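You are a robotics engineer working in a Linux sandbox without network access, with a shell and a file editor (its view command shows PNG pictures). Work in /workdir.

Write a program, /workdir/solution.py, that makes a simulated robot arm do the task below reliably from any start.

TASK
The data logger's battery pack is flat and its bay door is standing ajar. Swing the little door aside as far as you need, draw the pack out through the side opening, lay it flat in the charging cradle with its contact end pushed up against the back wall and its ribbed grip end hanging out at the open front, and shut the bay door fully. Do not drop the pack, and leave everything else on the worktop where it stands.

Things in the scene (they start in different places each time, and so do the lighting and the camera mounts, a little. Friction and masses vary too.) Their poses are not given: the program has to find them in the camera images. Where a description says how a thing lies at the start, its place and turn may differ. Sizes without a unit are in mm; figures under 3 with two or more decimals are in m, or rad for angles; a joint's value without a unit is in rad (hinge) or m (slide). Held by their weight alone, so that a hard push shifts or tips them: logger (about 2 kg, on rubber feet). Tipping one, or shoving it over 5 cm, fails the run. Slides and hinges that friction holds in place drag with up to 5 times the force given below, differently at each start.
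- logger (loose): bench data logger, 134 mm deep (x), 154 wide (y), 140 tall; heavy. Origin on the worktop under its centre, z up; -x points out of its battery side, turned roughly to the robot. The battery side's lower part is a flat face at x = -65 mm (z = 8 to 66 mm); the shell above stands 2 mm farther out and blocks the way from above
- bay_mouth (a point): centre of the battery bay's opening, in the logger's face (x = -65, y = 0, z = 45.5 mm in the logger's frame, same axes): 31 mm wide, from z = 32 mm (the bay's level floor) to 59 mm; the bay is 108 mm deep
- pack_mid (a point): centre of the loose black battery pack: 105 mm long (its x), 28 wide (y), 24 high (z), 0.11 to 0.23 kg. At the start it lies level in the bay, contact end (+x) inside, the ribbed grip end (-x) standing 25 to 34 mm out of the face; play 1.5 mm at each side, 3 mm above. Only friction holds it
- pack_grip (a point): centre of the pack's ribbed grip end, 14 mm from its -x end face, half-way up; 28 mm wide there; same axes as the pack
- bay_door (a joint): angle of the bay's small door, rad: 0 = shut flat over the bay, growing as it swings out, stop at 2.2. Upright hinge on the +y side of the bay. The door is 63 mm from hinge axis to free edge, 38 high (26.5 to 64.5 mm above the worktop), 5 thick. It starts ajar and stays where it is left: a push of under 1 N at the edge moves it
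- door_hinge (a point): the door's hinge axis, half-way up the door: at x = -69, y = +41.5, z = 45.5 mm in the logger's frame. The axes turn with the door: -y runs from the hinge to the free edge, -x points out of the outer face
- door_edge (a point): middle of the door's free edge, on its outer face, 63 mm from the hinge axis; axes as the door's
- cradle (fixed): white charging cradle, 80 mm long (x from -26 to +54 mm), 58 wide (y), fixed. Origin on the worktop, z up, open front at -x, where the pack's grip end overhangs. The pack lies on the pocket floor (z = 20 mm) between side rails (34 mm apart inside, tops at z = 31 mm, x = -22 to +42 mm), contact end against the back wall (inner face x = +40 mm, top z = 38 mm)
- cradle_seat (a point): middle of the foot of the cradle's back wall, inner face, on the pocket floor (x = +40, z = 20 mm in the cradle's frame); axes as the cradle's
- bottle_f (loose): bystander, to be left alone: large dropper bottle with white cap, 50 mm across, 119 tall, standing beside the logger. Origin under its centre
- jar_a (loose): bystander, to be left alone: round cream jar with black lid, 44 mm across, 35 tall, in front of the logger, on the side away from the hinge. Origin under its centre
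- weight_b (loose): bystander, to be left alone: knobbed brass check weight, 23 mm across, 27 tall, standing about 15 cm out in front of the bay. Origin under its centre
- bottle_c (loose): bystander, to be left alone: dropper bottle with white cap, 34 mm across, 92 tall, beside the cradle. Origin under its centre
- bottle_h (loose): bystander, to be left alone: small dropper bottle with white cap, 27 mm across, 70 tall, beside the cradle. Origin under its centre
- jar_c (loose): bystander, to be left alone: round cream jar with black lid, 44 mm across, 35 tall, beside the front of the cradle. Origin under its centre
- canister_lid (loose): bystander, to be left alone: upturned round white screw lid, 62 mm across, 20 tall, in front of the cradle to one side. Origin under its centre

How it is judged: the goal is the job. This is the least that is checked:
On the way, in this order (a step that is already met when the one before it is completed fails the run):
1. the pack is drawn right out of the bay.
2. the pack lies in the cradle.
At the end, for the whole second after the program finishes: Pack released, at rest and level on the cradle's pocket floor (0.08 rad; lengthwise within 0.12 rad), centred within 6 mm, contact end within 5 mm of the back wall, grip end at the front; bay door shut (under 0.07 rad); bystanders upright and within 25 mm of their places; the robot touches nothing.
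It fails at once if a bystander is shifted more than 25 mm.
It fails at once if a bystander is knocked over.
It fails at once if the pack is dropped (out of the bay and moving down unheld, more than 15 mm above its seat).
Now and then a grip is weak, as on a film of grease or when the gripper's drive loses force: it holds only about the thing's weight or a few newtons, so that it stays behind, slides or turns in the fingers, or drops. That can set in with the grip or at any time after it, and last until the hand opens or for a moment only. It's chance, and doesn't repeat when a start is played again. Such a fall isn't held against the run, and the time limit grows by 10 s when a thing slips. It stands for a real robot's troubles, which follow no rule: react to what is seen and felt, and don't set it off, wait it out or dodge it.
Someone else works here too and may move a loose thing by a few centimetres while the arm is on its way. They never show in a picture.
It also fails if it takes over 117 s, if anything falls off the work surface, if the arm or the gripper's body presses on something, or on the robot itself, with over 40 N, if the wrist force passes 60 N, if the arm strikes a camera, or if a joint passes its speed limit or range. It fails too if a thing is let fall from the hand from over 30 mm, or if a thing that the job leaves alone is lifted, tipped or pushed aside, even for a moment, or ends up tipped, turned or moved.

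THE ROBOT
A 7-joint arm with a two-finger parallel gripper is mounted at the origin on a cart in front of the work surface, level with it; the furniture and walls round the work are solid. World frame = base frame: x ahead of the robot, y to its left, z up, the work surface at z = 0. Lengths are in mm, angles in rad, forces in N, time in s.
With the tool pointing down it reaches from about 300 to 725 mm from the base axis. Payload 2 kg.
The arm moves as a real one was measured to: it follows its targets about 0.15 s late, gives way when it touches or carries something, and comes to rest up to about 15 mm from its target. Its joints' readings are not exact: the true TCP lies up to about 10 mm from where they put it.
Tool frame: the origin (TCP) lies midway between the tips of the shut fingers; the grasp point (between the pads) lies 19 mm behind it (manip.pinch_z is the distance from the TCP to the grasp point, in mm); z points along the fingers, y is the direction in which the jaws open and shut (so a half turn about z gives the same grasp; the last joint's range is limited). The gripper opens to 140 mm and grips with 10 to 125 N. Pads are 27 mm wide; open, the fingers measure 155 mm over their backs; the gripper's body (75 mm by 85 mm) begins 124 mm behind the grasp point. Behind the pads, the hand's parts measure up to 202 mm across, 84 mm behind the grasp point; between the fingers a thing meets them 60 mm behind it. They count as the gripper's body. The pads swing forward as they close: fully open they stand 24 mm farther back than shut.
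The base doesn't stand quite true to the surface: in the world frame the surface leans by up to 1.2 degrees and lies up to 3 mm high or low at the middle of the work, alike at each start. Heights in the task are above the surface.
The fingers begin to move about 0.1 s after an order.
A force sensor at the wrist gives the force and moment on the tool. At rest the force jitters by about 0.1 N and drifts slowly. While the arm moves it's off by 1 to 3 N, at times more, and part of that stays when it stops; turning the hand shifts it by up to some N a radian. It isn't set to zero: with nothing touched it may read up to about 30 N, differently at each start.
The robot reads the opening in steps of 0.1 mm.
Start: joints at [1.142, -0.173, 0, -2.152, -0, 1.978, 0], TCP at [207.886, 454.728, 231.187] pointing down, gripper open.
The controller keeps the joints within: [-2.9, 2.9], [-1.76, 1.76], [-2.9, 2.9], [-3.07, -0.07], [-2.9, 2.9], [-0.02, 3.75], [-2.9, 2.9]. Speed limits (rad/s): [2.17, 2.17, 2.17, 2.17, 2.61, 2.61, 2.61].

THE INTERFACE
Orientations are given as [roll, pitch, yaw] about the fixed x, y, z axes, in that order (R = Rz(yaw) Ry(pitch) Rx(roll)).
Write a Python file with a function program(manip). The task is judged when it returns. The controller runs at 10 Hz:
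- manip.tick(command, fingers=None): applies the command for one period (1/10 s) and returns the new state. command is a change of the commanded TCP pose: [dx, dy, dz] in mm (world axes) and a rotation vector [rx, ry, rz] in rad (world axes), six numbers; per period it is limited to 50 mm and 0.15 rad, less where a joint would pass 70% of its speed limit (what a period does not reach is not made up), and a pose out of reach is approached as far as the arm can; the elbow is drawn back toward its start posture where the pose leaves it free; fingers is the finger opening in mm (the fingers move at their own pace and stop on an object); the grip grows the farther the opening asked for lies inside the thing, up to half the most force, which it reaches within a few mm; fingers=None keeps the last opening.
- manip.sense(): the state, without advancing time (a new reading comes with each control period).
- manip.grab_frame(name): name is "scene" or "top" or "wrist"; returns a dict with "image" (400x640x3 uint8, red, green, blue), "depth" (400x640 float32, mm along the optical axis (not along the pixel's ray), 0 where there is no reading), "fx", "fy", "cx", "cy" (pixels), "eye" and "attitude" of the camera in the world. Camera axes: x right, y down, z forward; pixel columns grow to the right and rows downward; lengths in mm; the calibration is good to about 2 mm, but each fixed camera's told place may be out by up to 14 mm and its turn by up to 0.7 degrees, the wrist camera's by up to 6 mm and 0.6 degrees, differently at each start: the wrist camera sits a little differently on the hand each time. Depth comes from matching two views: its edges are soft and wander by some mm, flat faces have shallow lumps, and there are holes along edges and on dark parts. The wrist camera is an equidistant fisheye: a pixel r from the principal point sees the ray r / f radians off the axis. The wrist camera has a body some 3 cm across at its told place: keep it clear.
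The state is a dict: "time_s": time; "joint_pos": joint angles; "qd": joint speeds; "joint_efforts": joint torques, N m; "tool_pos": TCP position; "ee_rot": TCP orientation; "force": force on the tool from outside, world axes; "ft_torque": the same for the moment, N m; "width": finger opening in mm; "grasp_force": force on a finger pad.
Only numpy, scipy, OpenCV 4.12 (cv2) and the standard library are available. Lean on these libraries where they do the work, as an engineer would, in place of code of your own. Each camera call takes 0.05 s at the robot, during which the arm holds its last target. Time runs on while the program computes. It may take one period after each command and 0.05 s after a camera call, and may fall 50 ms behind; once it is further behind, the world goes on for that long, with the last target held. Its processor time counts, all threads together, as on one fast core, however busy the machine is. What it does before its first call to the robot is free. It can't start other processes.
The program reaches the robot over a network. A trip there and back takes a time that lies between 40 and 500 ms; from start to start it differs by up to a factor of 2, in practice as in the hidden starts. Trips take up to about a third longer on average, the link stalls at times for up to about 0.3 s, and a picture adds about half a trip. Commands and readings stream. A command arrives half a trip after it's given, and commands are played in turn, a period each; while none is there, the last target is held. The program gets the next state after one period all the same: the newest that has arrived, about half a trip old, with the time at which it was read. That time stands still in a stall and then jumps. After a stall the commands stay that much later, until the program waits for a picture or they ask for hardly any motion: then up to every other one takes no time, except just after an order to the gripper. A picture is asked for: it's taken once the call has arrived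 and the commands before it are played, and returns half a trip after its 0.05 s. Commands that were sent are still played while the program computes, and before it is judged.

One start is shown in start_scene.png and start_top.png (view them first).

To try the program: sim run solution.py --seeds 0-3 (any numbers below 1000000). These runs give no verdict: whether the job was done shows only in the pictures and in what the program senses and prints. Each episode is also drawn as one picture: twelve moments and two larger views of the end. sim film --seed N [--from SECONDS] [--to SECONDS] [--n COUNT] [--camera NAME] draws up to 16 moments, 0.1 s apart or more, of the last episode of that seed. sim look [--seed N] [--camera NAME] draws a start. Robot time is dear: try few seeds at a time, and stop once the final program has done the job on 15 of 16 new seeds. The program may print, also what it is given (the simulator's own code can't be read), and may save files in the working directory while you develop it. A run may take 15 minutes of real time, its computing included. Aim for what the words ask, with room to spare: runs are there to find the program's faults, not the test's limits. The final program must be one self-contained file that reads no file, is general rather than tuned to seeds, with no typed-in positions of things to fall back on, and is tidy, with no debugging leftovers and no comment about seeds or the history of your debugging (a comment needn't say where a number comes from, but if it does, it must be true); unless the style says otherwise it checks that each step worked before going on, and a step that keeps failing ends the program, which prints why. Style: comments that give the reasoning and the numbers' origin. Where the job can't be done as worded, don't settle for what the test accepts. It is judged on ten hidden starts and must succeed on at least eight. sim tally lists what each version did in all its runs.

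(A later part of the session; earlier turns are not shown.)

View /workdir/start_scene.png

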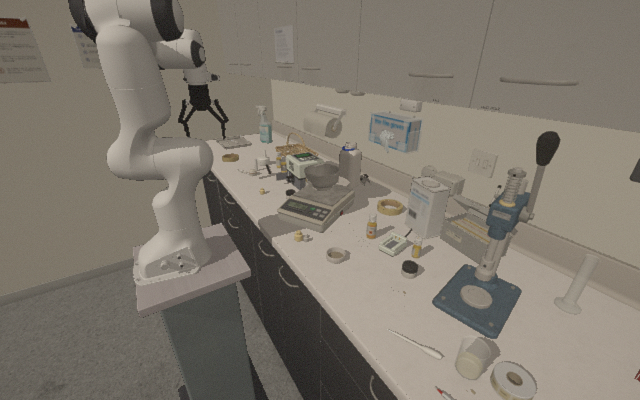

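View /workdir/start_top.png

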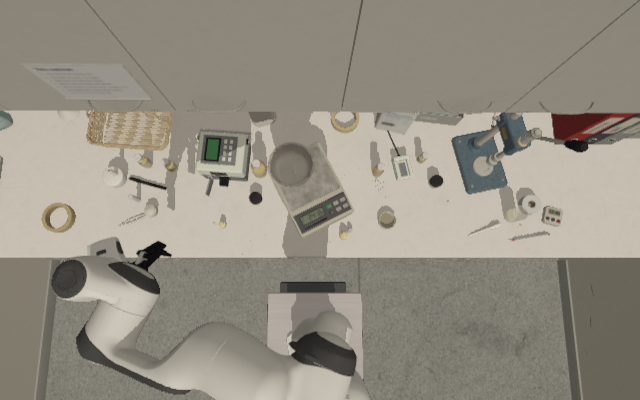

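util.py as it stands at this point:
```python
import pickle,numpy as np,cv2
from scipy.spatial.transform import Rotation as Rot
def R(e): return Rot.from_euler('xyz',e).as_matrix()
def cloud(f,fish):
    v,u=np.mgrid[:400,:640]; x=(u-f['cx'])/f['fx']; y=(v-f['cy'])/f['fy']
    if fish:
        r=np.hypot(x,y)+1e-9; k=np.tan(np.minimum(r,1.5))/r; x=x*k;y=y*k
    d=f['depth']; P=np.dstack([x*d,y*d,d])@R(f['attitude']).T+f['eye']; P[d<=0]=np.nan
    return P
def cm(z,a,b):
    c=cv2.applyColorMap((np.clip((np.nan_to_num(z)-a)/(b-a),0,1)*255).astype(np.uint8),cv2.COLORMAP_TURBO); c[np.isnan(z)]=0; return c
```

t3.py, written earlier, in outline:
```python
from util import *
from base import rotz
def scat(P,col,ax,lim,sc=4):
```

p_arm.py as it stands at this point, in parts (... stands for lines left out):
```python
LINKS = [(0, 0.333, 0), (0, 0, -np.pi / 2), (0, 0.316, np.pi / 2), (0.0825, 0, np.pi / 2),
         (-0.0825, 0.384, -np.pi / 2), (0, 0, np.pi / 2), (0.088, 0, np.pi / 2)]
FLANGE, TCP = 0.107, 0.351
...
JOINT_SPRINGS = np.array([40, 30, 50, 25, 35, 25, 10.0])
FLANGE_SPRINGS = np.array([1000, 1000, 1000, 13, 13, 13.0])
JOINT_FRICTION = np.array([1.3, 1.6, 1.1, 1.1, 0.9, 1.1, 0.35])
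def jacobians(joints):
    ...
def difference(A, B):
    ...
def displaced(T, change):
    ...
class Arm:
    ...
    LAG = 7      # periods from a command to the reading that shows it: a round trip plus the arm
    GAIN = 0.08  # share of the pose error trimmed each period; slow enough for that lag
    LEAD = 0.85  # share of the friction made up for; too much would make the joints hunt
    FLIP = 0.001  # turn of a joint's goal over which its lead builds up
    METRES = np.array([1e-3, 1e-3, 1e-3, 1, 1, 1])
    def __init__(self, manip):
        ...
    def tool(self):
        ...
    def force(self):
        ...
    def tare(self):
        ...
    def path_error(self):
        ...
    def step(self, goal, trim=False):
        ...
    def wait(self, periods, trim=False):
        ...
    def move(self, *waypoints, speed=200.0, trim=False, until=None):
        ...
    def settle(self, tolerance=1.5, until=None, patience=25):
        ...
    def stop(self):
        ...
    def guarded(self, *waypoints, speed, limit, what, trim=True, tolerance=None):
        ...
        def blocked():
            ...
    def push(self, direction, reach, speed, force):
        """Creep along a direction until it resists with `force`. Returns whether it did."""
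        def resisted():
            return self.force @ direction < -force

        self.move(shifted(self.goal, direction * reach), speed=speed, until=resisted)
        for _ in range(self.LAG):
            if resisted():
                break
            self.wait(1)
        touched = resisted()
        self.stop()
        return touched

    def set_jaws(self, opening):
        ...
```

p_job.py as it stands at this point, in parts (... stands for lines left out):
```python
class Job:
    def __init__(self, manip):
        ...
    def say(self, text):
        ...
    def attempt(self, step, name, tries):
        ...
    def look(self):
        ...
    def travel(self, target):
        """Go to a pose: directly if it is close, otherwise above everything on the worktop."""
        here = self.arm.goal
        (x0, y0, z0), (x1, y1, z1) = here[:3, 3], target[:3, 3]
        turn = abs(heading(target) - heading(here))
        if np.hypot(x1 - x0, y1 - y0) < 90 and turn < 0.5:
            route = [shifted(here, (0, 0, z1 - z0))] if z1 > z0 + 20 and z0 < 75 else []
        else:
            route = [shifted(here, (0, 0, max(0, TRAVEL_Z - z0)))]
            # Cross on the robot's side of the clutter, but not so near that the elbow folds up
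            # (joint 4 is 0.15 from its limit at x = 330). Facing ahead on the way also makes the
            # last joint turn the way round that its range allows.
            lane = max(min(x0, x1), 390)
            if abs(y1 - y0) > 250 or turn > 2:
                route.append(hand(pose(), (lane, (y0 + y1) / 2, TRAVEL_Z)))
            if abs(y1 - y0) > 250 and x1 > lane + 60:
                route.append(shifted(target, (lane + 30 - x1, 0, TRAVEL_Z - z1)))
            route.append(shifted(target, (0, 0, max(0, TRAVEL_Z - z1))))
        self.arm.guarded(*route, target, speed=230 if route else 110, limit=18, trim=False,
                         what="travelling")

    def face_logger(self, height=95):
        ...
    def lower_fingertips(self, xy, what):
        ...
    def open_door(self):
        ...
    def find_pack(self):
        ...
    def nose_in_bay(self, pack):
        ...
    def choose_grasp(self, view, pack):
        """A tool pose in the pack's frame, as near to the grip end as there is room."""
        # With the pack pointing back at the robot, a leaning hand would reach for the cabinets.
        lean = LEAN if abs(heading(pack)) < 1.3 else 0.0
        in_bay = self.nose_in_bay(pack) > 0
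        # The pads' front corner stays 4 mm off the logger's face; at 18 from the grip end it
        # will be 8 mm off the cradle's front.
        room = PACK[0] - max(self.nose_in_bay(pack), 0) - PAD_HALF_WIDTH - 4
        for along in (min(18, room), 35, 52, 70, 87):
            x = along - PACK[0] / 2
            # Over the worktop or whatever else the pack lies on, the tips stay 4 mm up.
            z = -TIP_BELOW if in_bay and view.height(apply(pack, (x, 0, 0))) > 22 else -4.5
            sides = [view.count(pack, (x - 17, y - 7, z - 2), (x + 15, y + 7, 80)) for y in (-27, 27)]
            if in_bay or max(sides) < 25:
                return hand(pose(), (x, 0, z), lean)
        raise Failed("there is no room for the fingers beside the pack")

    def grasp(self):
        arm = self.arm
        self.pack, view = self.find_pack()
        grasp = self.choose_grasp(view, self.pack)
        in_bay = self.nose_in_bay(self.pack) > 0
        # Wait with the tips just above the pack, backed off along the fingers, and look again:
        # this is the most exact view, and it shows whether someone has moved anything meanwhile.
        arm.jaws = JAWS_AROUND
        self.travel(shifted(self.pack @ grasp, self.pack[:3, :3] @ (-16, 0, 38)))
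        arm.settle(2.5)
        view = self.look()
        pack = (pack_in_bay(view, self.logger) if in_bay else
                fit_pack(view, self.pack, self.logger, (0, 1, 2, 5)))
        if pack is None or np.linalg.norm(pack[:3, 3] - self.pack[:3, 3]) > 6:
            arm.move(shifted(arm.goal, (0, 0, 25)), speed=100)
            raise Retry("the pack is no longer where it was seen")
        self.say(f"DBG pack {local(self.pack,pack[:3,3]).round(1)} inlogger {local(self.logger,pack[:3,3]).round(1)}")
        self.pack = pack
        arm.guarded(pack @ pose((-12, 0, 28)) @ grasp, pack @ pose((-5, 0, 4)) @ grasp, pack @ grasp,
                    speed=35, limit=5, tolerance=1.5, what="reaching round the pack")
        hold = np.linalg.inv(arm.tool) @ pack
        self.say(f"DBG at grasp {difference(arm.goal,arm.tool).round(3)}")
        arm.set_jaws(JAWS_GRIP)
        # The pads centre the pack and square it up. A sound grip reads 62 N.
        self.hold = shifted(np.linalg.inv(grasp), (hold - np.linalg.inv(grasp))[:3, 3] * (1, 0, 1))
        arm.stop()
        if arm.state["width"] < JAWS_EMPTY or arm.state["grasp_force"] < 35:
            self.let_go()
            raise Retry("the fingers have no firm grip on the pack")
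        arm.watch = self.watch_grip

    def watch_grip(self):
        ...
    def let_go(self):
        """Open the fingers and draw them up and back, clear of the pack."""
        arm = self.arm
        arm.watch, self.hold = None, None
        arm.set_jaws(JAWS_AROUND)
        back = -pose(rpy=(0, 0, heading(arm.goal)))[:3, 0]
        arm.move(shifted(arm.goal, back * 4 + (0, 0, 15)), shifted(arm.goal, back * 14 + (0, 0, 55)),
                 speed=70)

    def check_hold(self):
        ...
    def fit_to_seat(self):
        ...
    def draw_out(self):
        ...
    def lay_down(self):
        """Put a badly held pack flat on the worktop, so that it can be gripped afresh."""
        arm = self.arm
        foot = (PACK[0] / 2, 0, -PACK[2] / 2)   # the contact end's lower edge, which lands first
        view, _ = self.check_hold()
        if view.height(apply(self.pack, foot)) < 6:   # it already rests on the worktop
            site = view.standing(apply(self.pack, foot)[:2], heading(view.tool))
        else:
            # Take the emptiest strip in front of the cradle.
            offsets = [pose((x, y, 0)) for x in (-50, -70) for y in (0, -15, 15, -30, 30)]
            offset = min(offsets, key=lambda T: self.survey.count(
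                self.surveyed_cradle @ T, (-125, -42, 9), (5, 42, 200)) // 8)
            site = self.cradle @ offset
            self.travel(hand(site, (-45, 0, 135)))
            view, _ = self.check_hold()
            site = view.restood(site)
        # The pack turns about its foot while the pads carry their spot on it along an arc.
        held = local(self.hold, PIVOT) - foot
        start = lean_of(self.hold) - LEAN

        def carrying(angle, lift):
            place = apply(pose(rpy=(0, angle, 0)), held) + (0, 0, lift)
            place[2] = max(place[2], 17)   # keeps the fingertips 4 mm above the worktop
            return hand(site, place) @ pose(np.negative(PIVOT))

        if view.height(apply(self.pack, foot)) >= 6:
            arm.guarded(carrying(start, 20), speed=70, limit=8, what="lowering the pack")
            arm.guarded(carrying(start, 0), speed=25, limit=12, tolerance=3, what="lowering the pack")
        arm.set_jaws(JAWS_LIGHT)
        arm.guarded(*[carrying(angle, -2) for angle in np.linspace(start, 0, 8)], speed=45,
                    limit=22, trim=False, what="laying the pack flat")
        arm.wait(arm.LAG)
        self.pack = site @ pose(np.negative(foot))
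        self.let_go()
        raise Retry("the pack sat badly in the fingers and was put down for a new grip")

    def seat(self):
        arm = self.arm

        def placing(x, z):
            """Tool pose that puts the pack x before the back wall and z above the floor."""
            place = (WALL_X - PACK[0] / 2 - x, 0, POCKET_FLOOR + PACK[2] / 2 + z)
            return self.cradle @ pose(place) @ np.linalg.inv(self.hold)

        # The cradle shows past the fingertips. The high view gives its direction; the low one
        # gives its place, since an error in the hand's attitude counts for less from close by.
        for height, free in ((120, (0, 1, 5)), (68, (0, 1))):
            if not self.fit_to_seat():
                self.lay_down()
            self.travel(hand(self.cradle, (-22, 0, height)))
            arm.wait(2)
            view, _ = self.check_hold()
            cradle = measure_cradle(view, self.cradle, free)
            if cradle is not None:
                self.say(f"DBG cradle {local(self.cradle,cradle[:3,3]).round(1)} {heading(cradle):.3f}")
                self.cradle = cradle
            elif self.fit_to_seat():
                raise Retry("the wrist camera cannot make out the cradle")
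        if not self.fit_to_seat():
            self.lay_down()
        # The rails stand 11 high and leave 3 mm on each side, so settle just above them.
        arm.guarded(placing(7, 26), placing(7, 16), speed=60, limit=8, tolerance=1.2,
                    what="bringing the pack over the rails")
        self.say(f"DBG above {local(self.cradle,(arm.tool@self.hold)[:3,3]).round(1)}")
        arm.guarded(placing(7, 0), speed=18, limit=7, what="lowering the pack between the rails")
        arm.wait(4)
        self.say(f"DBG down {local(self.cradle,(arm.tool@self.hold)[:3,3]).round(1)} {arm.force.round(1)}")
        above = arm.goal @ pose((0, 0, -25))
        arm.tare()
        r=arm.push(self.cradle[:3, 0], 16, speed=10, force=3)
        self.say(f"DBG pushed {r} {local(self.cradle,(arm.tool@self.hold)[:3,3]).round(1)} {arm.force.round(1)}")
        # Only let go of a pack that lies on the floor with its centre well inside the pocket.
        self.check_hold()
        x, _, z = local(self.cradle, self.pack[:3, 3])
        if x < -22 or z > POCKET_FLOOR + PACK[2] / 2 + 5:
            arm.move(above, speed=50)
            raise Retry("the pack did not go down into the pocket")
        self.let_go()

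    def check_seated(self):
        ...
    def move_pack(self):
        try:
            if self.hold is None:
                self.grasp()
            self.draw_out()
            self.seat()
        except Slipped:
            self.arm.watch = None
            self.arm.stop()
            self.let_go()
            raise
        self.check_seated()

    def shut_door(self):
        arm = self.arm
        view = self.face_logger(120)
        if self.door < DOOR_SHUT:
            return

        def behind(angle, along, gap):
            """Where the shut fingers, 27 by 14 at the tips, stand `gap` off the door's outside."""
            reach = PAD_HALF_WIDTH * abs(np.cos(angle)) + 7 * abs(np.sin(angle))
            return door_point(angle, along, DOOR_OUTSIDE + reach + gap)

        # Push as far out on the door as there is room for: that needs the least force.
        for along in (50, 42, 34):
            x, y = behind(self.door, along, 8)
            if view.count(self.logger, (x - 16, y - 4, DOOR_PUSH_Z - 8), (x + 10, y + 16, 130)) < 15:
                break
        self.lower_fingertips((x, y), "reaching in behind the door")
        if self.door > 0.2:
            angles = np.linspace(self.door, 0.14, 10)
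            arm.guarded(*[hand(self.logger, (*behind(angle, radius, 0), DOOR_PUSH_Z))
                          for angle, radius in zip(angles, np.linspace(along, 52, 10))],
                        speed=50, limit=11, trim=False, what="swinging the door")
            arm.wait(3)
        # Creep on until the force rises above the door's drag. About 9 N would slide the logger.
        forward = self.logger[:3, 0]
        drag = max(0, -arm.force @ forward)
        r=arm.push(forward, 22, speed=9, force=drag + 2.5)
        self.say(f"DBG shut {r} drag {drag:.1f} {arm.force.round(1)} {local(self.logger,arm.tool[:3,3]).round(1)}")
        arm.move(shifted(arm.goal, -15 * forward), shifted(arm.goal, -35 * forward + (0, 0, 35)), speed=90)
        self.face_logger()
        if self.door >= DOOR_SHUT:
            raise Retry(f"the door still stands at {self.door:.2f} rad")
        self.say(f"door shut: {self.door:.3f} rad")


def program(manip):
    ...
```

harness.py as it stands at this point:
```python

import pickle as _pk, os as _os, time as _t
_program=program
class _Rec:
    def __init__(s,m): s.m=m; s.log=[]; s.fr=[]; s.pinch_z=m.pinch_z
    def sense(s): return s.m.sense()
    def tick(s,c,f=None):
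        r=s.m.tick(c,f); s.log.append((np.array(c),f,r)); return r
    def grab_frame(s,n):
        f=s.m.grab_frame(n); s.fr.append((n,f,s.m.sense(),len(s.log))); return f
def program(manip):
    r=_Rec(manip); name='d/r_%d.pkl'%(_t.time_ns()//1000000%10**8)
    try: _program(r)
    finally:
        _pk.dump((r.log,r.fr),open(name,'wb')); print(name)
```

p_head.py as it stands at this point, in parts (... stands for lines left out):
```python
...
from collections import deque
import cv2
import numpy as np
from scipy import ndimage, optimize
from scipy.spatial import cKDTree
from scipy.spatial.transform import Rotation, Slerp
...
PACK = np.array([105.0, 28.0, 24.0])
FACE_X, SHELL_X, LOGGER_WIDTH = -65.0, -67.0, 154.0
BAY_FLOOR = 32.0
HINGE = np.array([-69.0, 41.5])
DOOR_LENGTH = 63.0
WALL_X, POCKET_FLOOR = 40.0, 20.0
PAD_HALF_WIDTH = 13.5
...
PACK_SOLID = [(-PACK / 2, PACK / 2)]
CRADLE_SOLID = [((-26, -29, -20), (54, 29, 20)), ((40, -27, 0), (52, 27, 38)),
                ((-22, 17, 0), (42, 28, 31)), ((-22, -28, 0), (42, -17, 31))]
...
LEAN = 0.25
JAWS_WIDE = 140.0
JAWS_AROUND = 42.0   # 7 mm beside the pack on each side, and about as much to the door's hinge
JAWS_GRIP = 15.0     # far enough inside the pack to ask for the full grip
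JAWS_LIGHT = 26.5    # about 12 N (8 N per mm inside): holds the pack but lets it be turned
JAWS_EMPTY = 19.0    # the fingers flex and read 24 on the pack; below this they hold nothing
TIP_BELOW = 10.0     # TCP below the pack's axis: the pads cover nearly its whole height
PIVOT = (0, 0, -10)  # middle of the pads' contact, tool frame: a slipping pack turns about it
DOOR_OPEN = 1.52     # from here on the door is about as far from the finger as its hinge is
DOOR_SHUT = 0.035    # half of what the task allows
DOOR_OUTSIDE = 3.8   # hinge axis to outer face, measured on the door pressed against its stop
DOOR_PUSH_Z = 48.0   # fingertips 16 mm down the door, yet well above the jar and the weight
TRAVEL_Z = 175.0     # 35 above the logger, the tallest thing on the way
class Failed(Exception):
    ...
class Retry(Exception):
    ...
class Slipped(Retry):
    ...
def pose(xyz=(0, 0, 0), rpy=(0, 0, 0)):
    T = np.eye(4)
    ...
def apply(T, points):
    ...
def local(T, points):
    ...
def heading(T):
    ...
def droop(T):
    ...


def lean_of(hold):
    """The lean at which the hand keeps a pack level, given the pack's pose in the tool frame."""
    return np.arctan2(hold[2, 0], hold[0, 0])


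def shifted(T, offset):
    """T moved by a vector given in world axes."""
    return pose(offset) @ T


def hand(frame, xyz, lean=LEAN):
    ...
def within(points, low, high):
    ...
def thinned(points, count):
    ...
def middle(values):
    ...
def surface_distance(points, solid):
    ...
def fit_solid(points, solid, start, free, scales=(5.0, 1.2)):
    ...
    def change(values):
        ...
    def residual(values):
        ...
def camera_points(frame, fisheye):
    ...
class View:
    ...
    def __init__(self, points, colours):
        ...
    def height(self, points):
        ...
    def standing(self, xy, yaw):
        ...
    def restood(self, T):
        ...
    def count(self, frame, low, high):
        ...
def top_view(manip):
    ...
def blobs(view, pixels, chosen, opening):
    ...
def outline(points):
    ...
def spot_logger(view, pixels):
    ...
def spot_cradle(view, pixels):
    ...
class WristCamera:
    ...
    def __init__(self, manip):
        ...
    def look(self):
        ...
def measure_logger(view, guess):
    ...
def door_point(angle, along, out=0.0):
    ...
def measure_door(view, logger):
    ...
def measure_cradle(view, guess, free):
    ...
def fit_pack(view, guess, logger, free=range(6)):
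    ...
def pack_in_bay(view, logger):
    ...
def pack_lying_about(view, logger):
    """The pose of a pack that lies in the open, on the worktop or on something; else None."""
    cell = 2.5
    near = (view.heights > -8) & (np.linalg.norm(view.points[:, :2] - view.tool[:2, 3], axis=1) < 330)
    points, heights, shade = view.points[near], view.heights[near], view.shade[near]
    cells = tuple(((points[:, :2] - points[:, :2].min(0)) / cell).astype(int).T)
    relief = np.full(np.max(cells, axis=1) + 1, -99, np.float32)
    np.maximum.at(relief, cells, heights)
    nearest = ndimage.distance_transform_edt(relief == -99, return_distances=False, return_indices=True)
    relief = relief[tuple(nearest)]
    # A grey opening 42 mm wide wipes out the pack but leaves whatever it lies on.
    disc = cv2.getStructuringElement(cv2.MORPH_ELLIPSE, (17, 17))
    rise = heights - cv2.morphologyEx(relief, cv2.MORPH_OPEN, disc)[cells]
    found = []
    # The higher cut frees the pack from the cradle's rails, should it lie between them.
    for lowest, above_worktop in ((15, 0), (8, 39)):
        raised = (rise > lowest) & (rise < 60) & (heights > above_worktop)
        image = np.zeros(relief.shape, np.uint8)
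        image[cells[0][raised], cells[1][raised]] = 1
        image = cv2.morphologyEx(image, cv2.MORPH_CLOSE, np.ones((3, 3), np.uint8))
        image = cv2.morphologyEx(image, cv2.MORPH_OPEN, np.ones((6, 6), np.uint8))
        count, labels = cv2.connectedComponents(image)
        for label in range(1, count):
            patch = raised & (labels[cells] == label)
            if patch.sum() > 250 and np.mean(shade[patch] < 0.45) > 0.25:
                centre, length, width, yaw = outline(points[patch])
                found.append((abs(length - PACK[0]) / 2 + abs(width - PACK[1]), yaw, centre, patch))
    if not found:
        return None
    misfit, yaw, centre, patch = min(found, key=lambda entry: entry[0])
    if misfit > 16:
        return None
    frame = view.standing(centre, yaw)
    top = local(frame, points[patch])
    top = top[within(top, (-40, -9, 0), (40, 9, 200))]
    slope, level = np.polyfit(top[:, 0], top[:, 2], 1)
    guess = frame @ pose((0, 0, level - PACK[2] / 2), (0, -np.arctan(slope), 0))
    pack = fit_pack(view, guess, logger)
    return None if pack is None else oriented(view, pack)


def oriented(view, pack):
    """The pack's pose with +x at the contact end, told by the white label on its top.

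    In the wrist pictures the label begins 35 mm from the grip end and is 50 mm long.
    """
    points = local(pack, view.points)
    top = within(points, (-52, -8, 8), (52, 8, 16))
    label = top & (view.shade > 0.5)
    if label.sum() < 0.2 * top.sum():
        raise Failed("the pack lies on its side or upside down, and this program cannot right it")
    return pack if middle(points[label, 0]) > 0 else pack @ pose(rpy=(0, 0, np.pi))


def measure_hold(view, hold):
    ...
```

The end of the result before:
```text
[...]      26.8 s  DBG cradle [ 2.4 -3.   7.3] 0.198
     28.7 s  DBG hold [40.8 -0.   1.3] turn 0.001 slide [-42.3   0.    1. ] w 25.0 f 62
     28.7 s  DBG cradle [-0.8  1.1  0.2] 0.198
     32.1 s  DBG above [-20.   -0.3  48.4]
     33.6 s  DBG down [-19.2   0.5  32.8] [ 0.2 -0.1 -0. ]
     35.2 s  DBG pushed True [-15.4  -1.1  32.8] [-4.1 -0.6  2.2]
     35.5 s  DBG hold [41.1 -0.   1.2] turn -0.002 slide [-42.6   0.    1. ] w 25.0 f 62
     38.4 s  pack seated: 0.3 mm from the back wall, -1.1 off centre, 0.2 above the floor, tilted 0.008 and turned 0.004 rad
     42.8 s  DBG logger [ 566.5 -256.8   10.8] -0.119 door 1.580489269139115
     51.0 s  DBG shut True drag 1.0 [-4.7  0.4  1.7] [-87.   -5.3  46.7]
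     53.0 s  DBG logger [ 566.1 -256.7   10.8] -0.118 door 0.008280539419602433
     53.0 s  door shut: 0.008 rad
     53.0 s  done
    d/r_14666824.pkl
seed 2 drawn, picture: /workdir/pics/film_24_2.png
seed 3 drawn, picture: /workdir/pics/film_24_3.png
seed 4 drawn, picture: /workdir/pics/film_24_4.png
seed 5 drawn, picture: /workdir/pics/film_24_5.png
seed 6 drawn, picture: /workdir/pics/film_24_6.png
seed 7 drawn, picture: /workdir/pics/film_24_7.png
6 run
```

```bash
cd /workdir; python3 - <<'E'
s=open('p_arm.py').read()
s=s.replace('''        touched = resisted()
        self.stop()
        return touched
''','''        return resisted()
''').replace('Returns whether it did."""','Returns whether it did.\n\n        The arm is left pressing.\n        """')
open('p_arm.py','w').write(s)
s=open('p_job.py').read()
s=s.replace("16, speed=10, force=3)","16, speed=10, force=4)")
s=s.replace("        arm.move(shifted(arm.goal, -15 * forward)","        arm.stop()\n        arm.move(shifted(arm.goal, -15 * forward)")
s=s.replace('''        arm.set_jaws(JAWS_AROUND)
        back =''','''        arm.set_jaws(JAWS_AROUND)
        arm.stop()
        back =''')
s=s.replace("            self.arm.watch = None\n            self.arm.stop()\n","            self.arm.watch = None\n            self.arm.stop()\n")
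open('p_job.py','w').write(s)
s=open('harness.py').read()
s=s.replace('''        r=s.m.tick(c,f); s.log''','''        fake=False
        if EMU:
            if f==15 and s.t0 is None: s.t0=len(s.log)
            if s.t0 is not None and not s.over:
                k=(len(s.log)-s.t0)/10
                if f>30 or k>=EMU[0]+EMU[1]: s.over=True
                elif k>=EMU[0]: f=EMU[2]; fake=True; s.last=len(s.log)
        r=s.m.tick(c,f)
        if EMU and s.last is not None and len(s.log)-s.last<6:
            if len(s.log)%5==0: print('   emu %.1f'%r['time_s'],round(r['width'],2),round(r['grasp_force'],1))
            r=dict(r,grasp_force=62.)
            if fake and len(s.log)-s.t0>12 and s.m.sense()['grasp_force']==0: s.zero+=1
            if s.zero>3: s.over=True
        s.log''').replace("s.m=m;","s.m=m; s.t0=s.last=None; s.over=False; s.zero=0;")
open('harness.py','w').write(s)
E
cat > mk.sh <<'E'
(cat p_head.py p_arm.py p_job.py; echo "EMU=${1:-None}"; cat harness.py) > ${2:-dev.py}
E
sh mk.sh "(0,99,27.8)" e1.py; sh mk.sh "(6.3,0.5,27.9)" e2.py; sim run e1.py --seeds 2;  sim run e2.py --seeds 3
```

```text
seed 2: ran (22.05 s, 0.46 s of it while the program computed)
  peaks (forces smoothed over 0.04 s; joint_speed as a share of its limit): {'wrist_N': 2.59, 'joint_speed': 0.29}
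  printed:
      3.5 s  DBG logger [595.6 346.4   2.8] -0.204 door 1.6187699588565692
      6.1 s  DBG pack [-1.7  0.6 -0.4] inlogger [-41.6   0.7  44.2]
      8.6 s  DBG at grasp [-1.239e+00  8.800e-02 -2.460e-01 -2.000e-03  1.000e-03  4.000e-03]
       emu 8.9 39.68 0.0
       emu 9.4 27.9 3.1
       emu 9.9 27.9 3.1
       emu 10.4 27.9 2.8
       emu 10.9 27.9 2.5
     11.1 s  DBG hold [42.5  0.  -0.1] turn -0.023 slide [-43.7   0.    0.1] w 27.9 f 62
       emu 11.8 27.9 2.5
       emu 12.3 27.9 2.4
       emu 12.8 27.9 2.4
       emu 13.3 27.9 2.3
     13.4 s  DBG hold [35.3 -0.  14.3] turn 0.335 slide [-42.8   0.    1.8] w 27.9 f 62
     14.1 s  DBG hold [35.4 -0.  14.2] turn -0.005 slide [-42.8   0.    1.8] w 27.9 f 62
       emu 14.6 27.9 2.3
       emu 15.1 27.9 2.3
       emu 15.6 27.9 2.3
       emu 16.1 27.9 2.4
       emu 16.6 27.9 2.4
       emu 17.1 27.9 2.4
     18.7 s  moving the pack: the pack sat badly in the fingers and was put down for a new grip
     20.1 s  DBG logger [595.2 347.    2.7] -0.206 door 1.611598954004682
    stopped: the pack lies on its side or upside down, and this program cannot right it
    d/r_14754000.pkl
seed 2 drawn, picture: /workdir/pics/film_25_2.png
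1 run
seed 3: ran (27.63 s, 0.42 s of it while the program computed)
  peaks (forces smoothed over 0.04 s; joint_speed as a share of its limit): {'wrist_N': 6.65, 'joint_speed': 0.32}
  printed:
      5.0 s  DBG logger [ 572.7 -250.5   10.5] 0.063 door 1.522616839593475
      7.6 s  DBG pack [ 0.8  1.3 -0.1] inlogger [-44.9   1.5  44.1]
     10.2 s  DBG at grasp [-2.030e-01  1.149e+00  3.160e-01  1.000e-03  0.000e+00  0.000e+00]
     12.8 s  DBG hold [38.6  0.  -1.1] turn -0.022 slide [-39.6   0.   -0.1] w 25.3 f 62
     15.2 s  DBG hold [38.   0.  -0.8] turn 0.014 slide [-39.1   0.   -0.2] w 25.3 f 62
       emu 17.7 25.3 61.6
       emu 18.2 27.9 0.0
     20.2 s  moving the pack: the pack slipped out of the fingers
    stopped: the pack lies on its side or upside down, and this program cannot right it
    d/r_14772441.pkl
seed 3 drawn, picture: /workdir/pics/film_26_3.png
1 run
```

```bash
cd /workdir; cat > last.py <<'E'
import sys
from util import *
ims=[]
for a in sys.argv[1:]:
    fn,*k=a.split(':'); log,fr=pickle.load(open(fn,'rb'))
    for i in k or [-1]: ims.append(cv2.resize(fr[int(i)][1]['image'][:,90:570,::-1],None,fx=2,fy=2))
if len(ims)%2: ims.append(ims[0]*0)
cv2.imwrite('a.png',np.vstack([np.hstack(ims[i:i+2]) for i in range(0,len(ims),2)]))
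E
python3 last.py d/r_14754000.pkl:-2:-1 d/r_14772441.pkl:-2:-1; sim film --seed 3 --from 16.5 --to 19.5 --n 16 --camera wrist
```

View /workdir/a.png

```text
picture: /workdir/pics/part_0_3.png
```

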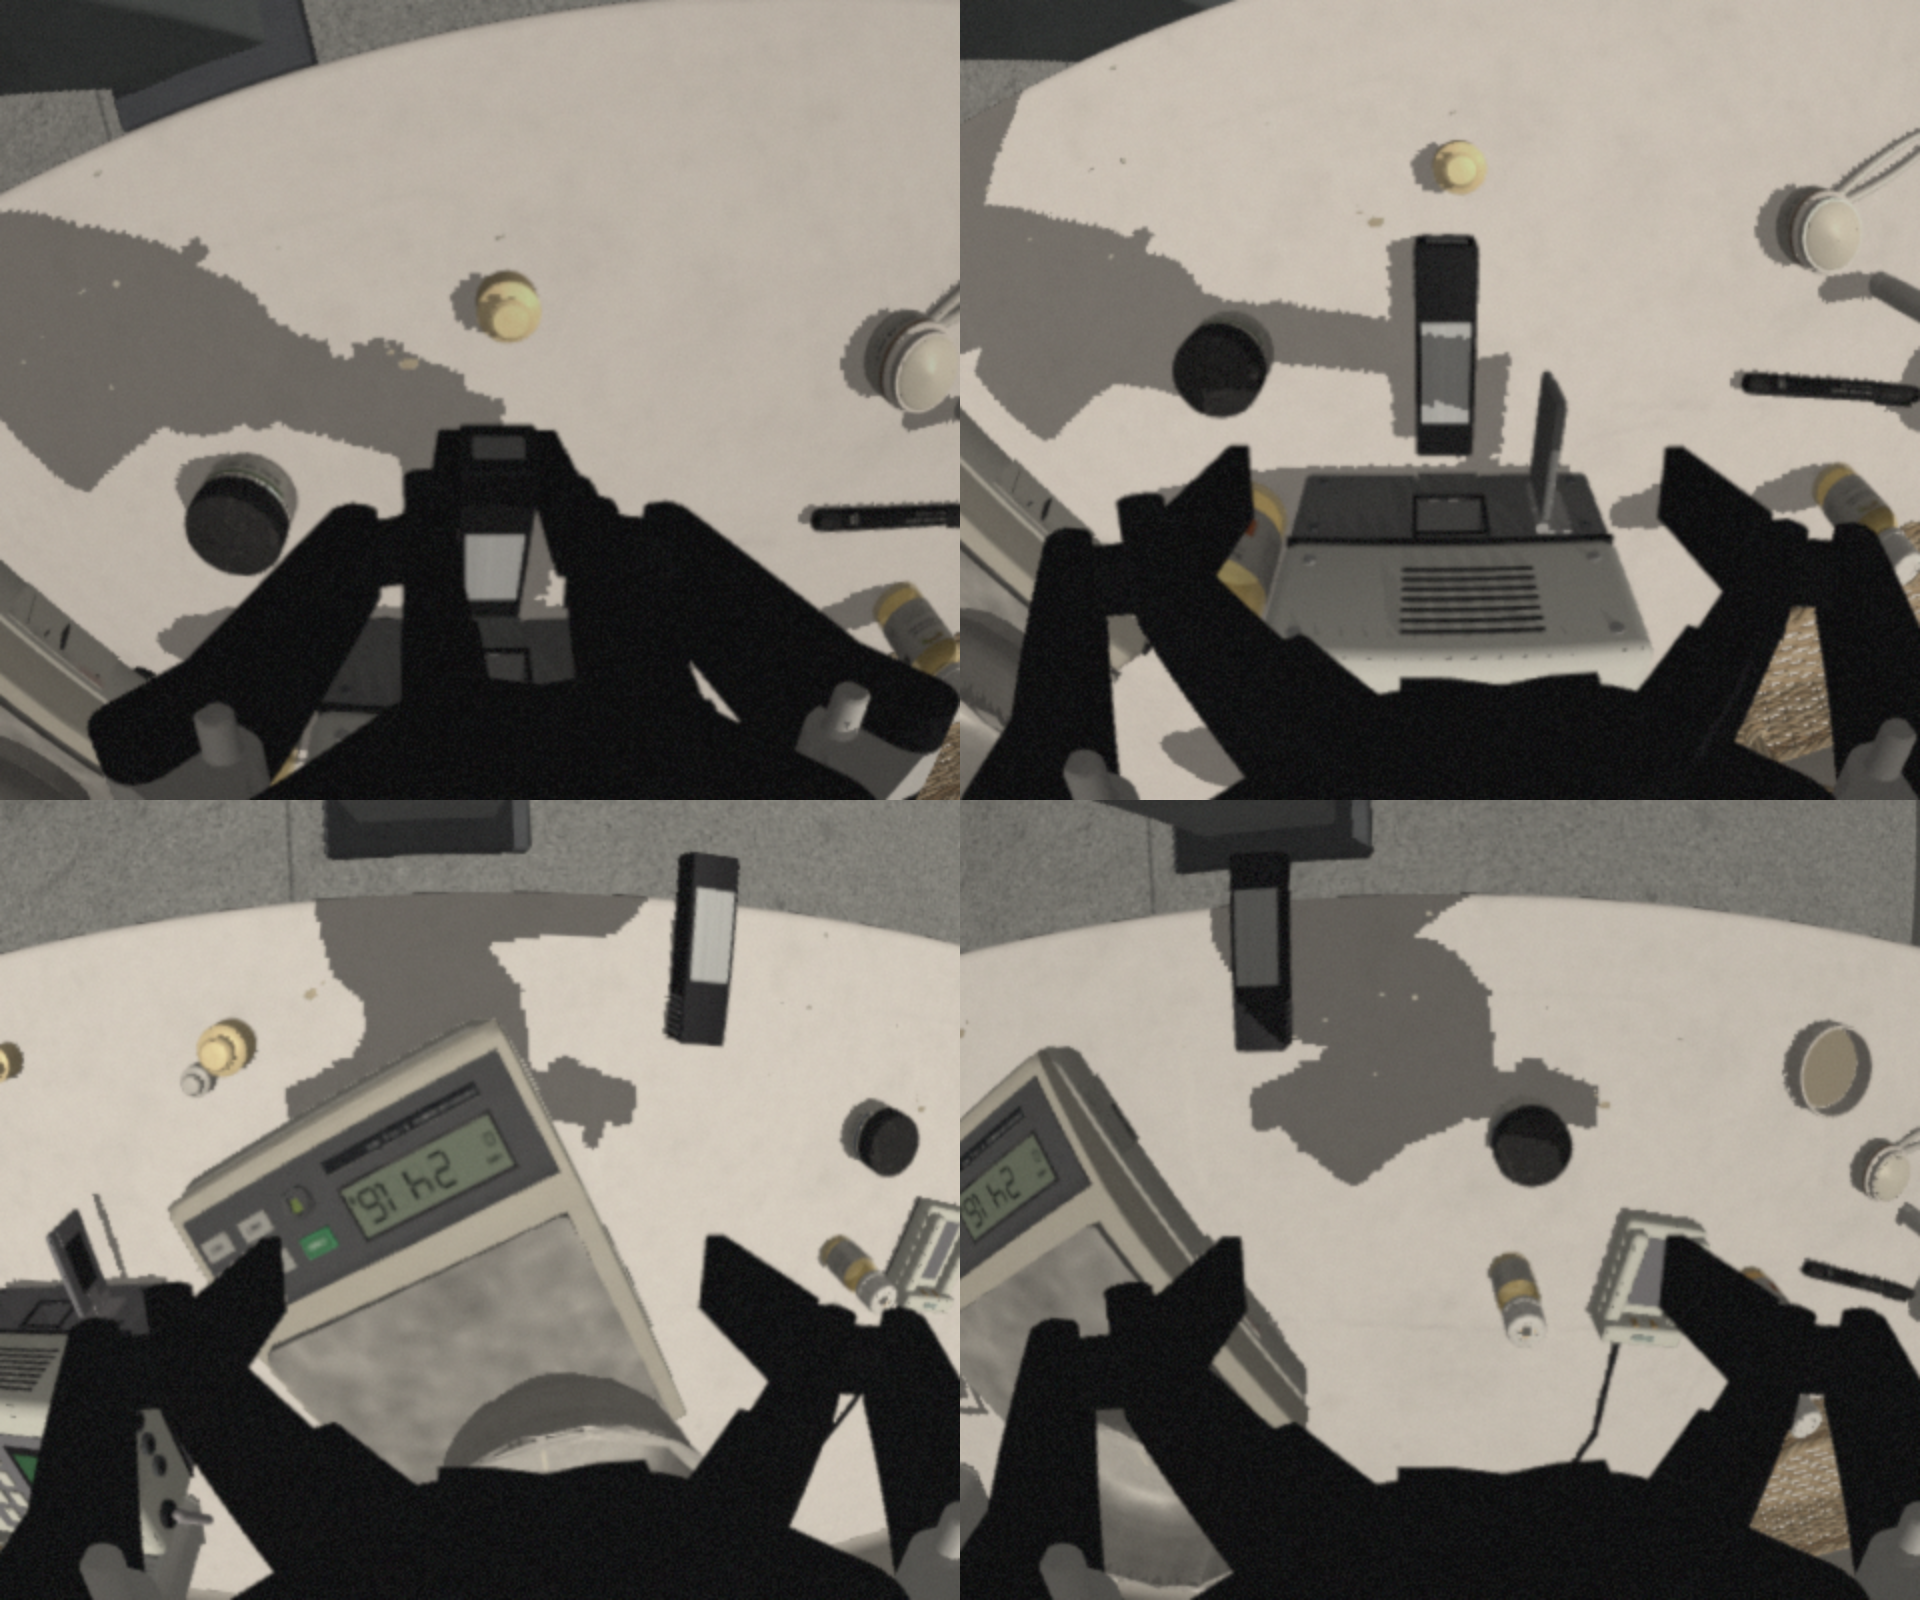

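```bash
cd /workdir; python3 - <<'E'
s=open('p_head.py').read()
s=s.replace('''    near = (view.heights > -8) & (np.linalg.norm(view.points[:, :2] - view.tool[:2, 3], axis=1) < 330)
    points, heights, shade = view.points[near], view.heights[near], view.shade[near]
''','''    near = np.linalg.norm(view.points[:, :2] - view.tool[:2, 3], axis=1) < 330
    points, heights, shade = view.points[near], view.heights[near], view.shade[near]
''')
s=s.replace('''    nearest = ndimage.distance_transform_edt(relief == -99, return_distances=False, return_indices=True)
    relief = relief[tuple(nearest)]
''','''    # Close the gaps between the points; what is hidden or beyond the edge counts as worktop.
    relief = np.maximum(cv2.morphologyEx(relief, cv2.MORPH_CLOSE, np.ones((3, 3), np.uint8)), 0)
''').replace("np.full(np.max(cells, axis=1) + 1, -99, np.float32)","np.zeros(np.max(cells, axis=1) + 1, np.float32)").replace("np.maximum(cv2.morphologyEx(relief, cv2.MORPH_CLOSE, np.ones((3, 3), np.uint8)), 0)","cv2.morphologyEx(relief, cv2.MORPH_CLOSE, np.ones((3, 3), np.uint8))")
s=s.replace('''    label = top & (view.shade > 0.5)
    if label.sum() < 0.2 * top.sum():''','''    # Even in shadow the label is over twice as bright as the black beyond it in full light.
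    ends = [top & (side * points[:, 0] > 38) for side in (-1, 1)]
    black = max((np.median(view.shade[end]) for end in ends if end.any()), default=0.3)
    label = top & (view.shade > 1.5 * black)
    if label.sum() < 0.25 * top.sum():''')
s=s.replace('''def shifted(T''','''def twist(T):
    """A tool's heading against the direction out from the base: about the last joint's turn."""
    return (heading(T) - np.arctan2(T[1, 3], T[0, 3]) + np.pi) % (2 * np.pi) - np.pi


def swivelled(T, angle):
    """T turned about the vertical through its own origin."""
    return pose(T[:3, 3], (0, 0, angle)) @ shifted(T, -T[:3, 3])


def shifted(T''')
open('p_head.py','w').write(s)

s=open('p_job.py').read()
a=s.index("        turn = abs(heading"); b=s.index("        self.arm.guarded(*route")
s=s[:a]+'''        if np.hypot(x1 - x0, y1 - y0) < 90 and abs(twist(target) - twist(here)) < 0.5:
            route = [shifted(here, (0, 0, z1 - z0))] if z1 > z0 + 20 and z0 < 75 else []
        else:
            first = shifted(here, (0, 0, max(0, TRAVEL_Z - z0)))
            last = shifted(target, (0, 0, max(0, TRAVEL_Z - z1)))
            route = [first]
            # A big turn goes by its half-way point, the way round that the last joint allows.
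            if abs(twist(first)) > 1.5:
                route.append(swivelled(first, -twist(first) / 2))
            # Cross in front of the tall things, yet away from the worktop's edge and from where
            # the elbow folds up to its limit.
            lane = max(min(x0, x1), 410)
            if abs(y1 - y0) > 250:
                route.append(hand(pose(), (lane, (y0 + y1) / 2, TRAVEL_Z)))
                if x1 > lane + 60:
                    route.append(shifted(last, (lane + 30 - x1, 0, 0)))
            if abs(twist(last)) > 1.5:
                route.append(swivelled(last, -twist(last) / 2))
            route.append(last)
'''+s[b:]
s=s.replace('''        self.travel(shifted(self.pack @ grasp, self.pack[:3, :3] @ (-16, 0, 38)))
''','''        self.travel(shifted(self.pack @ grasp, self.pack[:3, :3] @ (-16, 0, 38)))
''')
s=s.replace('''            if in_bay or max(sides) < 25:
                return hand(pose(), (x, 0, z), lean)
''','''            if in_bay or max(sides) < 25:
                # Where the last joint cannot turn far enough, the pads swing the pack the rest.
                grasp = hand(pose(), (x, 0, z), lean)
                needed = twist(pack @ grasp)
                return swivelled(grasp, np.clip(needed, -2.8, 2.8) - needed)
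''')
s=s.replace('''        self.hold = shifted(np.linalg.inv(grasp), (hold - np.linalg.inv(grasp))[:3, 3] * (1, 0, 1))
''','''        square = np.linalg.inv(swivelled(grasp, -heading(grasp)))
        self.hold = shifted(square, (hold - np.linalg.inv(grasp))[:3, 3] * (1, 0, 1))
''')
s=s.replace("for x in (-50, -70)","for x in (-62, -80)").replace("(-125, -42, 9), (5, 42, 200)","(-125, -42, 9), (20, 42, 200)")
s=s.replace('''        start = lean_of(self.hold) - LEAN
''','''        lean = min(lean_of(self.hold), LEAN)
        start = lean_of(self.hold) - lean
''').replace("return hand(site, place) @","return hand(site, place, lean) @")
open('p_job.py','w').write(s)
E
cat > t8.py <<'E'
from t3 import *
import sys
exec(open('p_head.py').read())
np.set_printoptions(precision=2,suppress=True,linewidth=200)
class M:
    i=0
    def sense(s): return fr[s.i][2]
    def grab_frame(s,n): return fr[s.i][1]
for fn in sys.argv[1:]:
    log,fr=pickle.load(open(fn,'rb'))
    m=M(); cam=WristCamera(m); m.i=1; top,px=top_view(m); L=spot_logger(top,px); m.i=2; L=measure_logger(cam.look(),L)
    for m.i in range(2,len(fr)):
        try: p=pack_lying_about(cam.look(),L)
        except Failed as e: print(fn,m.i,e); continue
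        if p is not None: print(fn,m.i,p[:3,3],Rotation.from_matrix(p[:3,:3]).as_euler('xyz'))
E
python3 t8.py d/r_14754000.pkl d/r_14772441.pkl d/r_146*.pkl d/r_1456*
sh mk.sh "(0,99,27.8)" e1.py; sh mk.sh "(6.3,0.5,27.9)" e2.py; sim run e1.py --seeds 2 | grep -v emu;  sim run e2.py --seeds 3
```

```text
d/r_14754000.pkl 7 [460.76 373.26  13.45] [-0.   -0.01 -0.19]
d/r_14772441.pkl 5 the pack lies on its side or upside down, and this program cannot right it
d/r_14772441.pkl 6 [308.3  157.25  15.23] [0.02 0.01 3.13]
d/r_14772441.pkl 7 [306.22 155.5   13.41] [0.05 0.01 3.13]
d/r_14772441.pkl 8 [311.3  158.73  16.83] [0.02 0.01 3.13]
d/r_14629246.pkl 8 [546.24 357.41  34.73] [-0.01 -0.01 -0.24]
d/r_14629246.pkl 9 [547.53 358.2   34.48] [-0.   -0.01 -0.25]
d/r_14629247.pkl 5 [ 441.31 -257.48   52.46] [-0.03 -0.    0.05]
d/r_14629247.pkl 8 [479.9  397.17  34.43] [-0.03 -0.01 -0.18]
d/r_14629247.pkl 9 [481.34 396.71  34.82] [-0.01 -0.01 -0.14]
d/r_14629247.pkl 10 the pack lies on its side or upside down, and this program cannot right it
d/r_14629313.pkl 5 [466.66 374.34  43.15] [-0.02 -0.01 -0.2 ]
d/r_14629313.pkl 8 [ 488.91 -334.04   43.33] [-0.03 -0.01 -0.25]
d/r_14629313.pkl 9 [ 487.98 -335.04   43.14] [-0.04 -0.01 -0.21]
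d/r_14629376.pkl 8 [ 535.24 -311.5    43.96] [-0.02 -0.   -0.08]
d/r_14629376.pkl 9 [ 535.24 -312.01   43.52] [-0.06 -0.   -0.14]
d/r_14665351.pkl 8 [ 601.88 -314.41   44.13] [-0.06 -0.01 -0.09]
d/r_14665351.pkl 9 [ 601.27 -314.74   44.45] [-0.05 -0.01 -0.1 ]
d/r_14666824.pkl 4 the pack lies on its side or upside down, and this program cannot right it
d/r_14666824.pkl 6 [ 435.5  -241.06   53.14] [-0.02 -0.01 -0.1 ]
d/r_14666824.pkl 9 [536.92 337.27  34.84] [-0.02 -0.01  0.21]
d/r_14666824.pkl 10 [538.5  339.2   34.99] [-0.02 -0.01  0.2 ]
d/r_14561069.pkl 5 [ 402.53 -267.18   52.6 ] [-0.02  0.    0.31]
d/r_14561069.pkl 8 [564.2  348.68  34.97] [-0.02 -0.01  0.02]
d/r_14561069.pkl 9 [565.33 349.09  35.67] [-0.02 -0.01  0.01]
d/r_14561071.pkl 9 [ 550.26 -270.21   42.73] [-0.05  0.    0.15]
d/r_14561071.pkl 10 [ 549.76 -272.02   42.15] [-0.03  0.    0.16]
seed 2: ran (92.6 s, 1.67 s of it while the program computed)
  peaks (forces smoothed over 0.04 s; joint_speed as a share of its limit): {'wrist_N': 33.4, 'joint_speed': 0.45}
  printed:
      3.5 s  DBG logger [595.6 346.4   2.8] -0.204 door 1.6187699588565692
      6.1 s  DBG pack [-1.7  0.6 -0.4] inlogger [-41.6   0.7  44.2]
      8.6 s  DBG at grasp [-1.263e+00  1.300e-01 -2.440e-01 -2.000e-03  1.000e-03  5.000e-03]
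     11.1 s  DBG hold [42.5  0.  -0.2] turn -0.024 slide [-43.7   0.    0. ] w 27.9 f 62
     13.4 s  DBG hold [35.3 -0.  14.3] turn 0.336 slide [-42.8   0.    1.8] w 27.9 f 62
     14.1 s  DBG hold [35.2 -0.  14.1] turn -0.001 slide [-42.6   0.    1.7] w 27.9 f 62
     18.7 s  moving the pack: the pack sat badly in the fingers and was put down for a new grip
     20.1 s  DBG logger [595.2 347.    2.7] -0.204 door 1.6071732258305533
     22.8 s  DBG pack [-1.2  1.8  0.3] inlogger [-137.9    0.3   12.5]
     25.1 s  DBG at grasp [-0.413 -0.261  0.199 -0.     0.     0.003]
     33.0 s  moving the pack: the hand met something while travelling
     35.0 s  moving the pack: the hand met something while travelling
     40.0 s  DBG hold [33.7 -0.   4.8] turn 0.015 slide [-36.4   0.    5.5] w 24.7 f 64
     40.0 s  DBG cradle [-4.4 -4.8  2.4] -0.210
     42.0 s  DBG hold [33.9 -0.   4.8] turn -0.002 slide [-36.6   0.    5.5] w 24.7 f 64
     42.0 s  DBG cradle [ 0.5 -0.1  0.5] -0.210
     46.0 s  DBG above [-13.8 -26.4  47.5]
     47.5 s  DBG down [-13.  -23.1  43.1] [-4.6  2.2 12.9]
     49.0 s  DBG pushed True [-12.8 -23.2  43.1] [-4.4 -0.4  1. ]
     49.3 s  DBG hold [33.8 -0.   4.4] turn -0.010 slide [-36.3   0.    5.4] w 24.8 f 66
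     50.7 s  moving the pack: the pack did not go down into the pocket
     52.1 s  DBG hold [33.7 -0.   4.8] turn 0.012 slide [-36.4   0.    5.5] w 24.7 f 64
     52.1 s  DBG cradle [-0.2 -1.4  0.1] -0.228
     53.9 s  DBG hold [33.7 -0.   4.7] turn 0.001 slide [-36.3   0.    5.3] w 24.7 f 64
     53.9 s  DBG cradle [0.7 1.1 0.2] -0.228
     57.9 s  DBG above [-16.9  -9.1  47.6]
     59.4 s  DBG down [-16.9  -5.1  42.8] [-2.2  1.3  7.9]
     60.9 s  DBG pushed True [-13.   -4.6  42.8] [-5.1 -1.3  2.1]
     61.1 s  DBG hold [33.8 -0.   4.4] turn -0.010 slide [-36.4   0.    5.4] w 24.8 f 65
     62.5 s  moving the pack: the pack did not go down into the pocket
     63.9 s  DBG hold [33.7 -0.   4.8] turn 0.008 slide [-36.4   0.    5.5] w 24.7 f 64
     63.9 s  DBG cradle [-0.2 -1.4 -0. ] -0.227
     65.7 s  DBG hold [33.7 -0.   4.7] turn -0.001 slide [-36.3   0.    5.5] w 24.7 f 64
     65.7 s  DBG cradle [ 0.7 -0.2  0. ] -0.227
     69.1 s  DBG above [-19.6  -0.6  48.6]
     70.6 s  DBG down [-19.6  -0.1  32.4] [-0.1  0.   0. ]
     72.3 s  DBG pushed True [-13.    1.6  32.5] [-4.8 -0.4  2.5]
     72.6 s  DBG hold [33.7 -0.   4.5] turn -0.005 slide [-36.3   0.    5.5] w 24.8 f 64
     75.5 s  pack seated: 0.9 mm from the back wall, 0.7 off centre, 0.2 above the floor, tilted 0.026 and turned -0.001 rad
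     80.5 s  DBG logger [599.8 356.5   2.6] -0.350 door 1.6465486394738507
     88.7 s  DBG shut True drag 0.4 [-3.3  1.1  0.2] [-87.6  -5.9  49.8]
     90.8 s  DBG logger [599.4 359.1   2.8] -0.350 door 0.010185564914738442
     90.8 s  door shut: 0.010 rad
     90.8 s  done
    d/r_14869940.pkl
seed 2 drawn, picture: /workdir/pics/film_27_2.png
1 run
seed 3: ran (64.45 s, 1.52 s of it while the program computed)
  peaks (forces smoothed over 0.04 s; joint_speed as a share of its limit): {'wrist_N': 35.5, 'joint_speed': 0.35}
  printed:
      5.0 s  DBG logger [ 572.7 -250.6   10.5] 0.063 door 1.524849689188724
      7.6 s  DBG pack [ 0.8  1.6 -0.1] inlogger [-44.9   1.9  44.1]
     10.2 s  DBG at grasp [-2.020e-01  1.151e+00  3.210e-01  1.000e-03  0.000e+00  0.000e+00]
     12.8 s  DBG hold [38.6  0.  -1.1] turn -0.021 slide [-39.6   0.   -0.1] w 25.3 f 62
     15.2 s  DBG hold [38.   0.  -0.8] turn 0.013 slide [-39.1   0.   -0.2] w 25.3 f 62
       emu 17.7 25.3 61.6
       emu 18.2 27.9 1.6
     20.3 s  DBG hold [-21.5  -0.   38. ] turn 1.490 slide [-52.3   0.    5.2] w 24.1 f 63
     20.3 s  DBG cradle [ 5.3 11.8  2.9] -0.188
     21.1 s  DBG hold [-21.4  -0.   38. ] turn -0.007 slide [-52.2   0.    5.5] w 24.1 f 63
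     23.1 s  DBG hold [-21.4  -0.   38. ] turn 0.008 slide [-52.4   0.    5. ] w 24.1 f 63
     31.1 s  moving the pack: the hand met something while laying the pack flat
     31.4 s  DBG hold [-14.3  -0.   38.3] turn -0.127 slide [-50.2   0.    4.6] w 26.7 f 23
     38.2 s  moving the pack: the pack sat badly in the fingers and was put down for a new grip
     42.8 s  DBG pack [-3.1  2.4 -0.3] inlogger [-138.8  679.    26.4]
     46.4 s  DBG at grasp [-5.860e-01 -3.070e-01  1.208e+00  0.000e+00  1.000e-03  1.000e-03]
     49.8 s  DBG hold [34.2 -0.   3.8] turn 0.008 slide [-36.6   0.    4.6] w 24.8 f 63
     49.8 s  DBG cradle [0.1 0.3 0.8] -0.152
     51.7 s  DBG hold [34.4 -0.   3.8] turn -0.002 slide [-36.8   0.    4.7] w 24.8 f 63
     51.7 s  moving the pack: the wrist camera cannot make out the cradle
     53.4 s  DBG hold [34.5 -0.   3.8] turn -0.000 slide [-36.8   0.    4.7] w 24.8 f 63
     53.4 s  DBG cradle [-0.4 -0.7 -0. ] -0.202
     55.3 s  DBG hold [34.4 -0.   3.9] turn 0.002 slide [-36.8   0.    4.7] w 24.8 f 63
     55.3 s  moving the pack: the wrist camera cannot make out the cradle
     57.0 s  DBG hold [34.5 -0.   3.9] turn -0.002 slide [-36.9   0.    4.6] w 24.8 f 63
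     57.0 s  DBG cradle [0.3 0.  0.1] -0.167
     58.9 s  DBG hold [34.4 -0.   4. ] turn 0.005 slide [-36.9   0.    4.6] w 24.8 f 63
     58.9 s  moving the pack: the wrist camera cannot make out the cradle
     60.6 s  DBG hold [34.1 -0.   3.8] turn -0.001 slide [-36.5   0.    4.6] w 24.8 f 63
     60.6 s  DBG cradle [-0.4  0.2 -0. ] -0.217
     62.5 s  DBG hold [34.4 -0.   3.9] turn -0.003 slide [-36.8   0.    4.7] w 24.8 f 63
     62.5 s  moving the pack: the wrist camera cannot make out the cradle
    stopped: moving the pack failed 6 times, the last because the wrist camera cannot make out the cradle
    d/r_14936900.pkl
seed 3 drawn, picture: /workdir/pics/film_28_3.png
1 run
```

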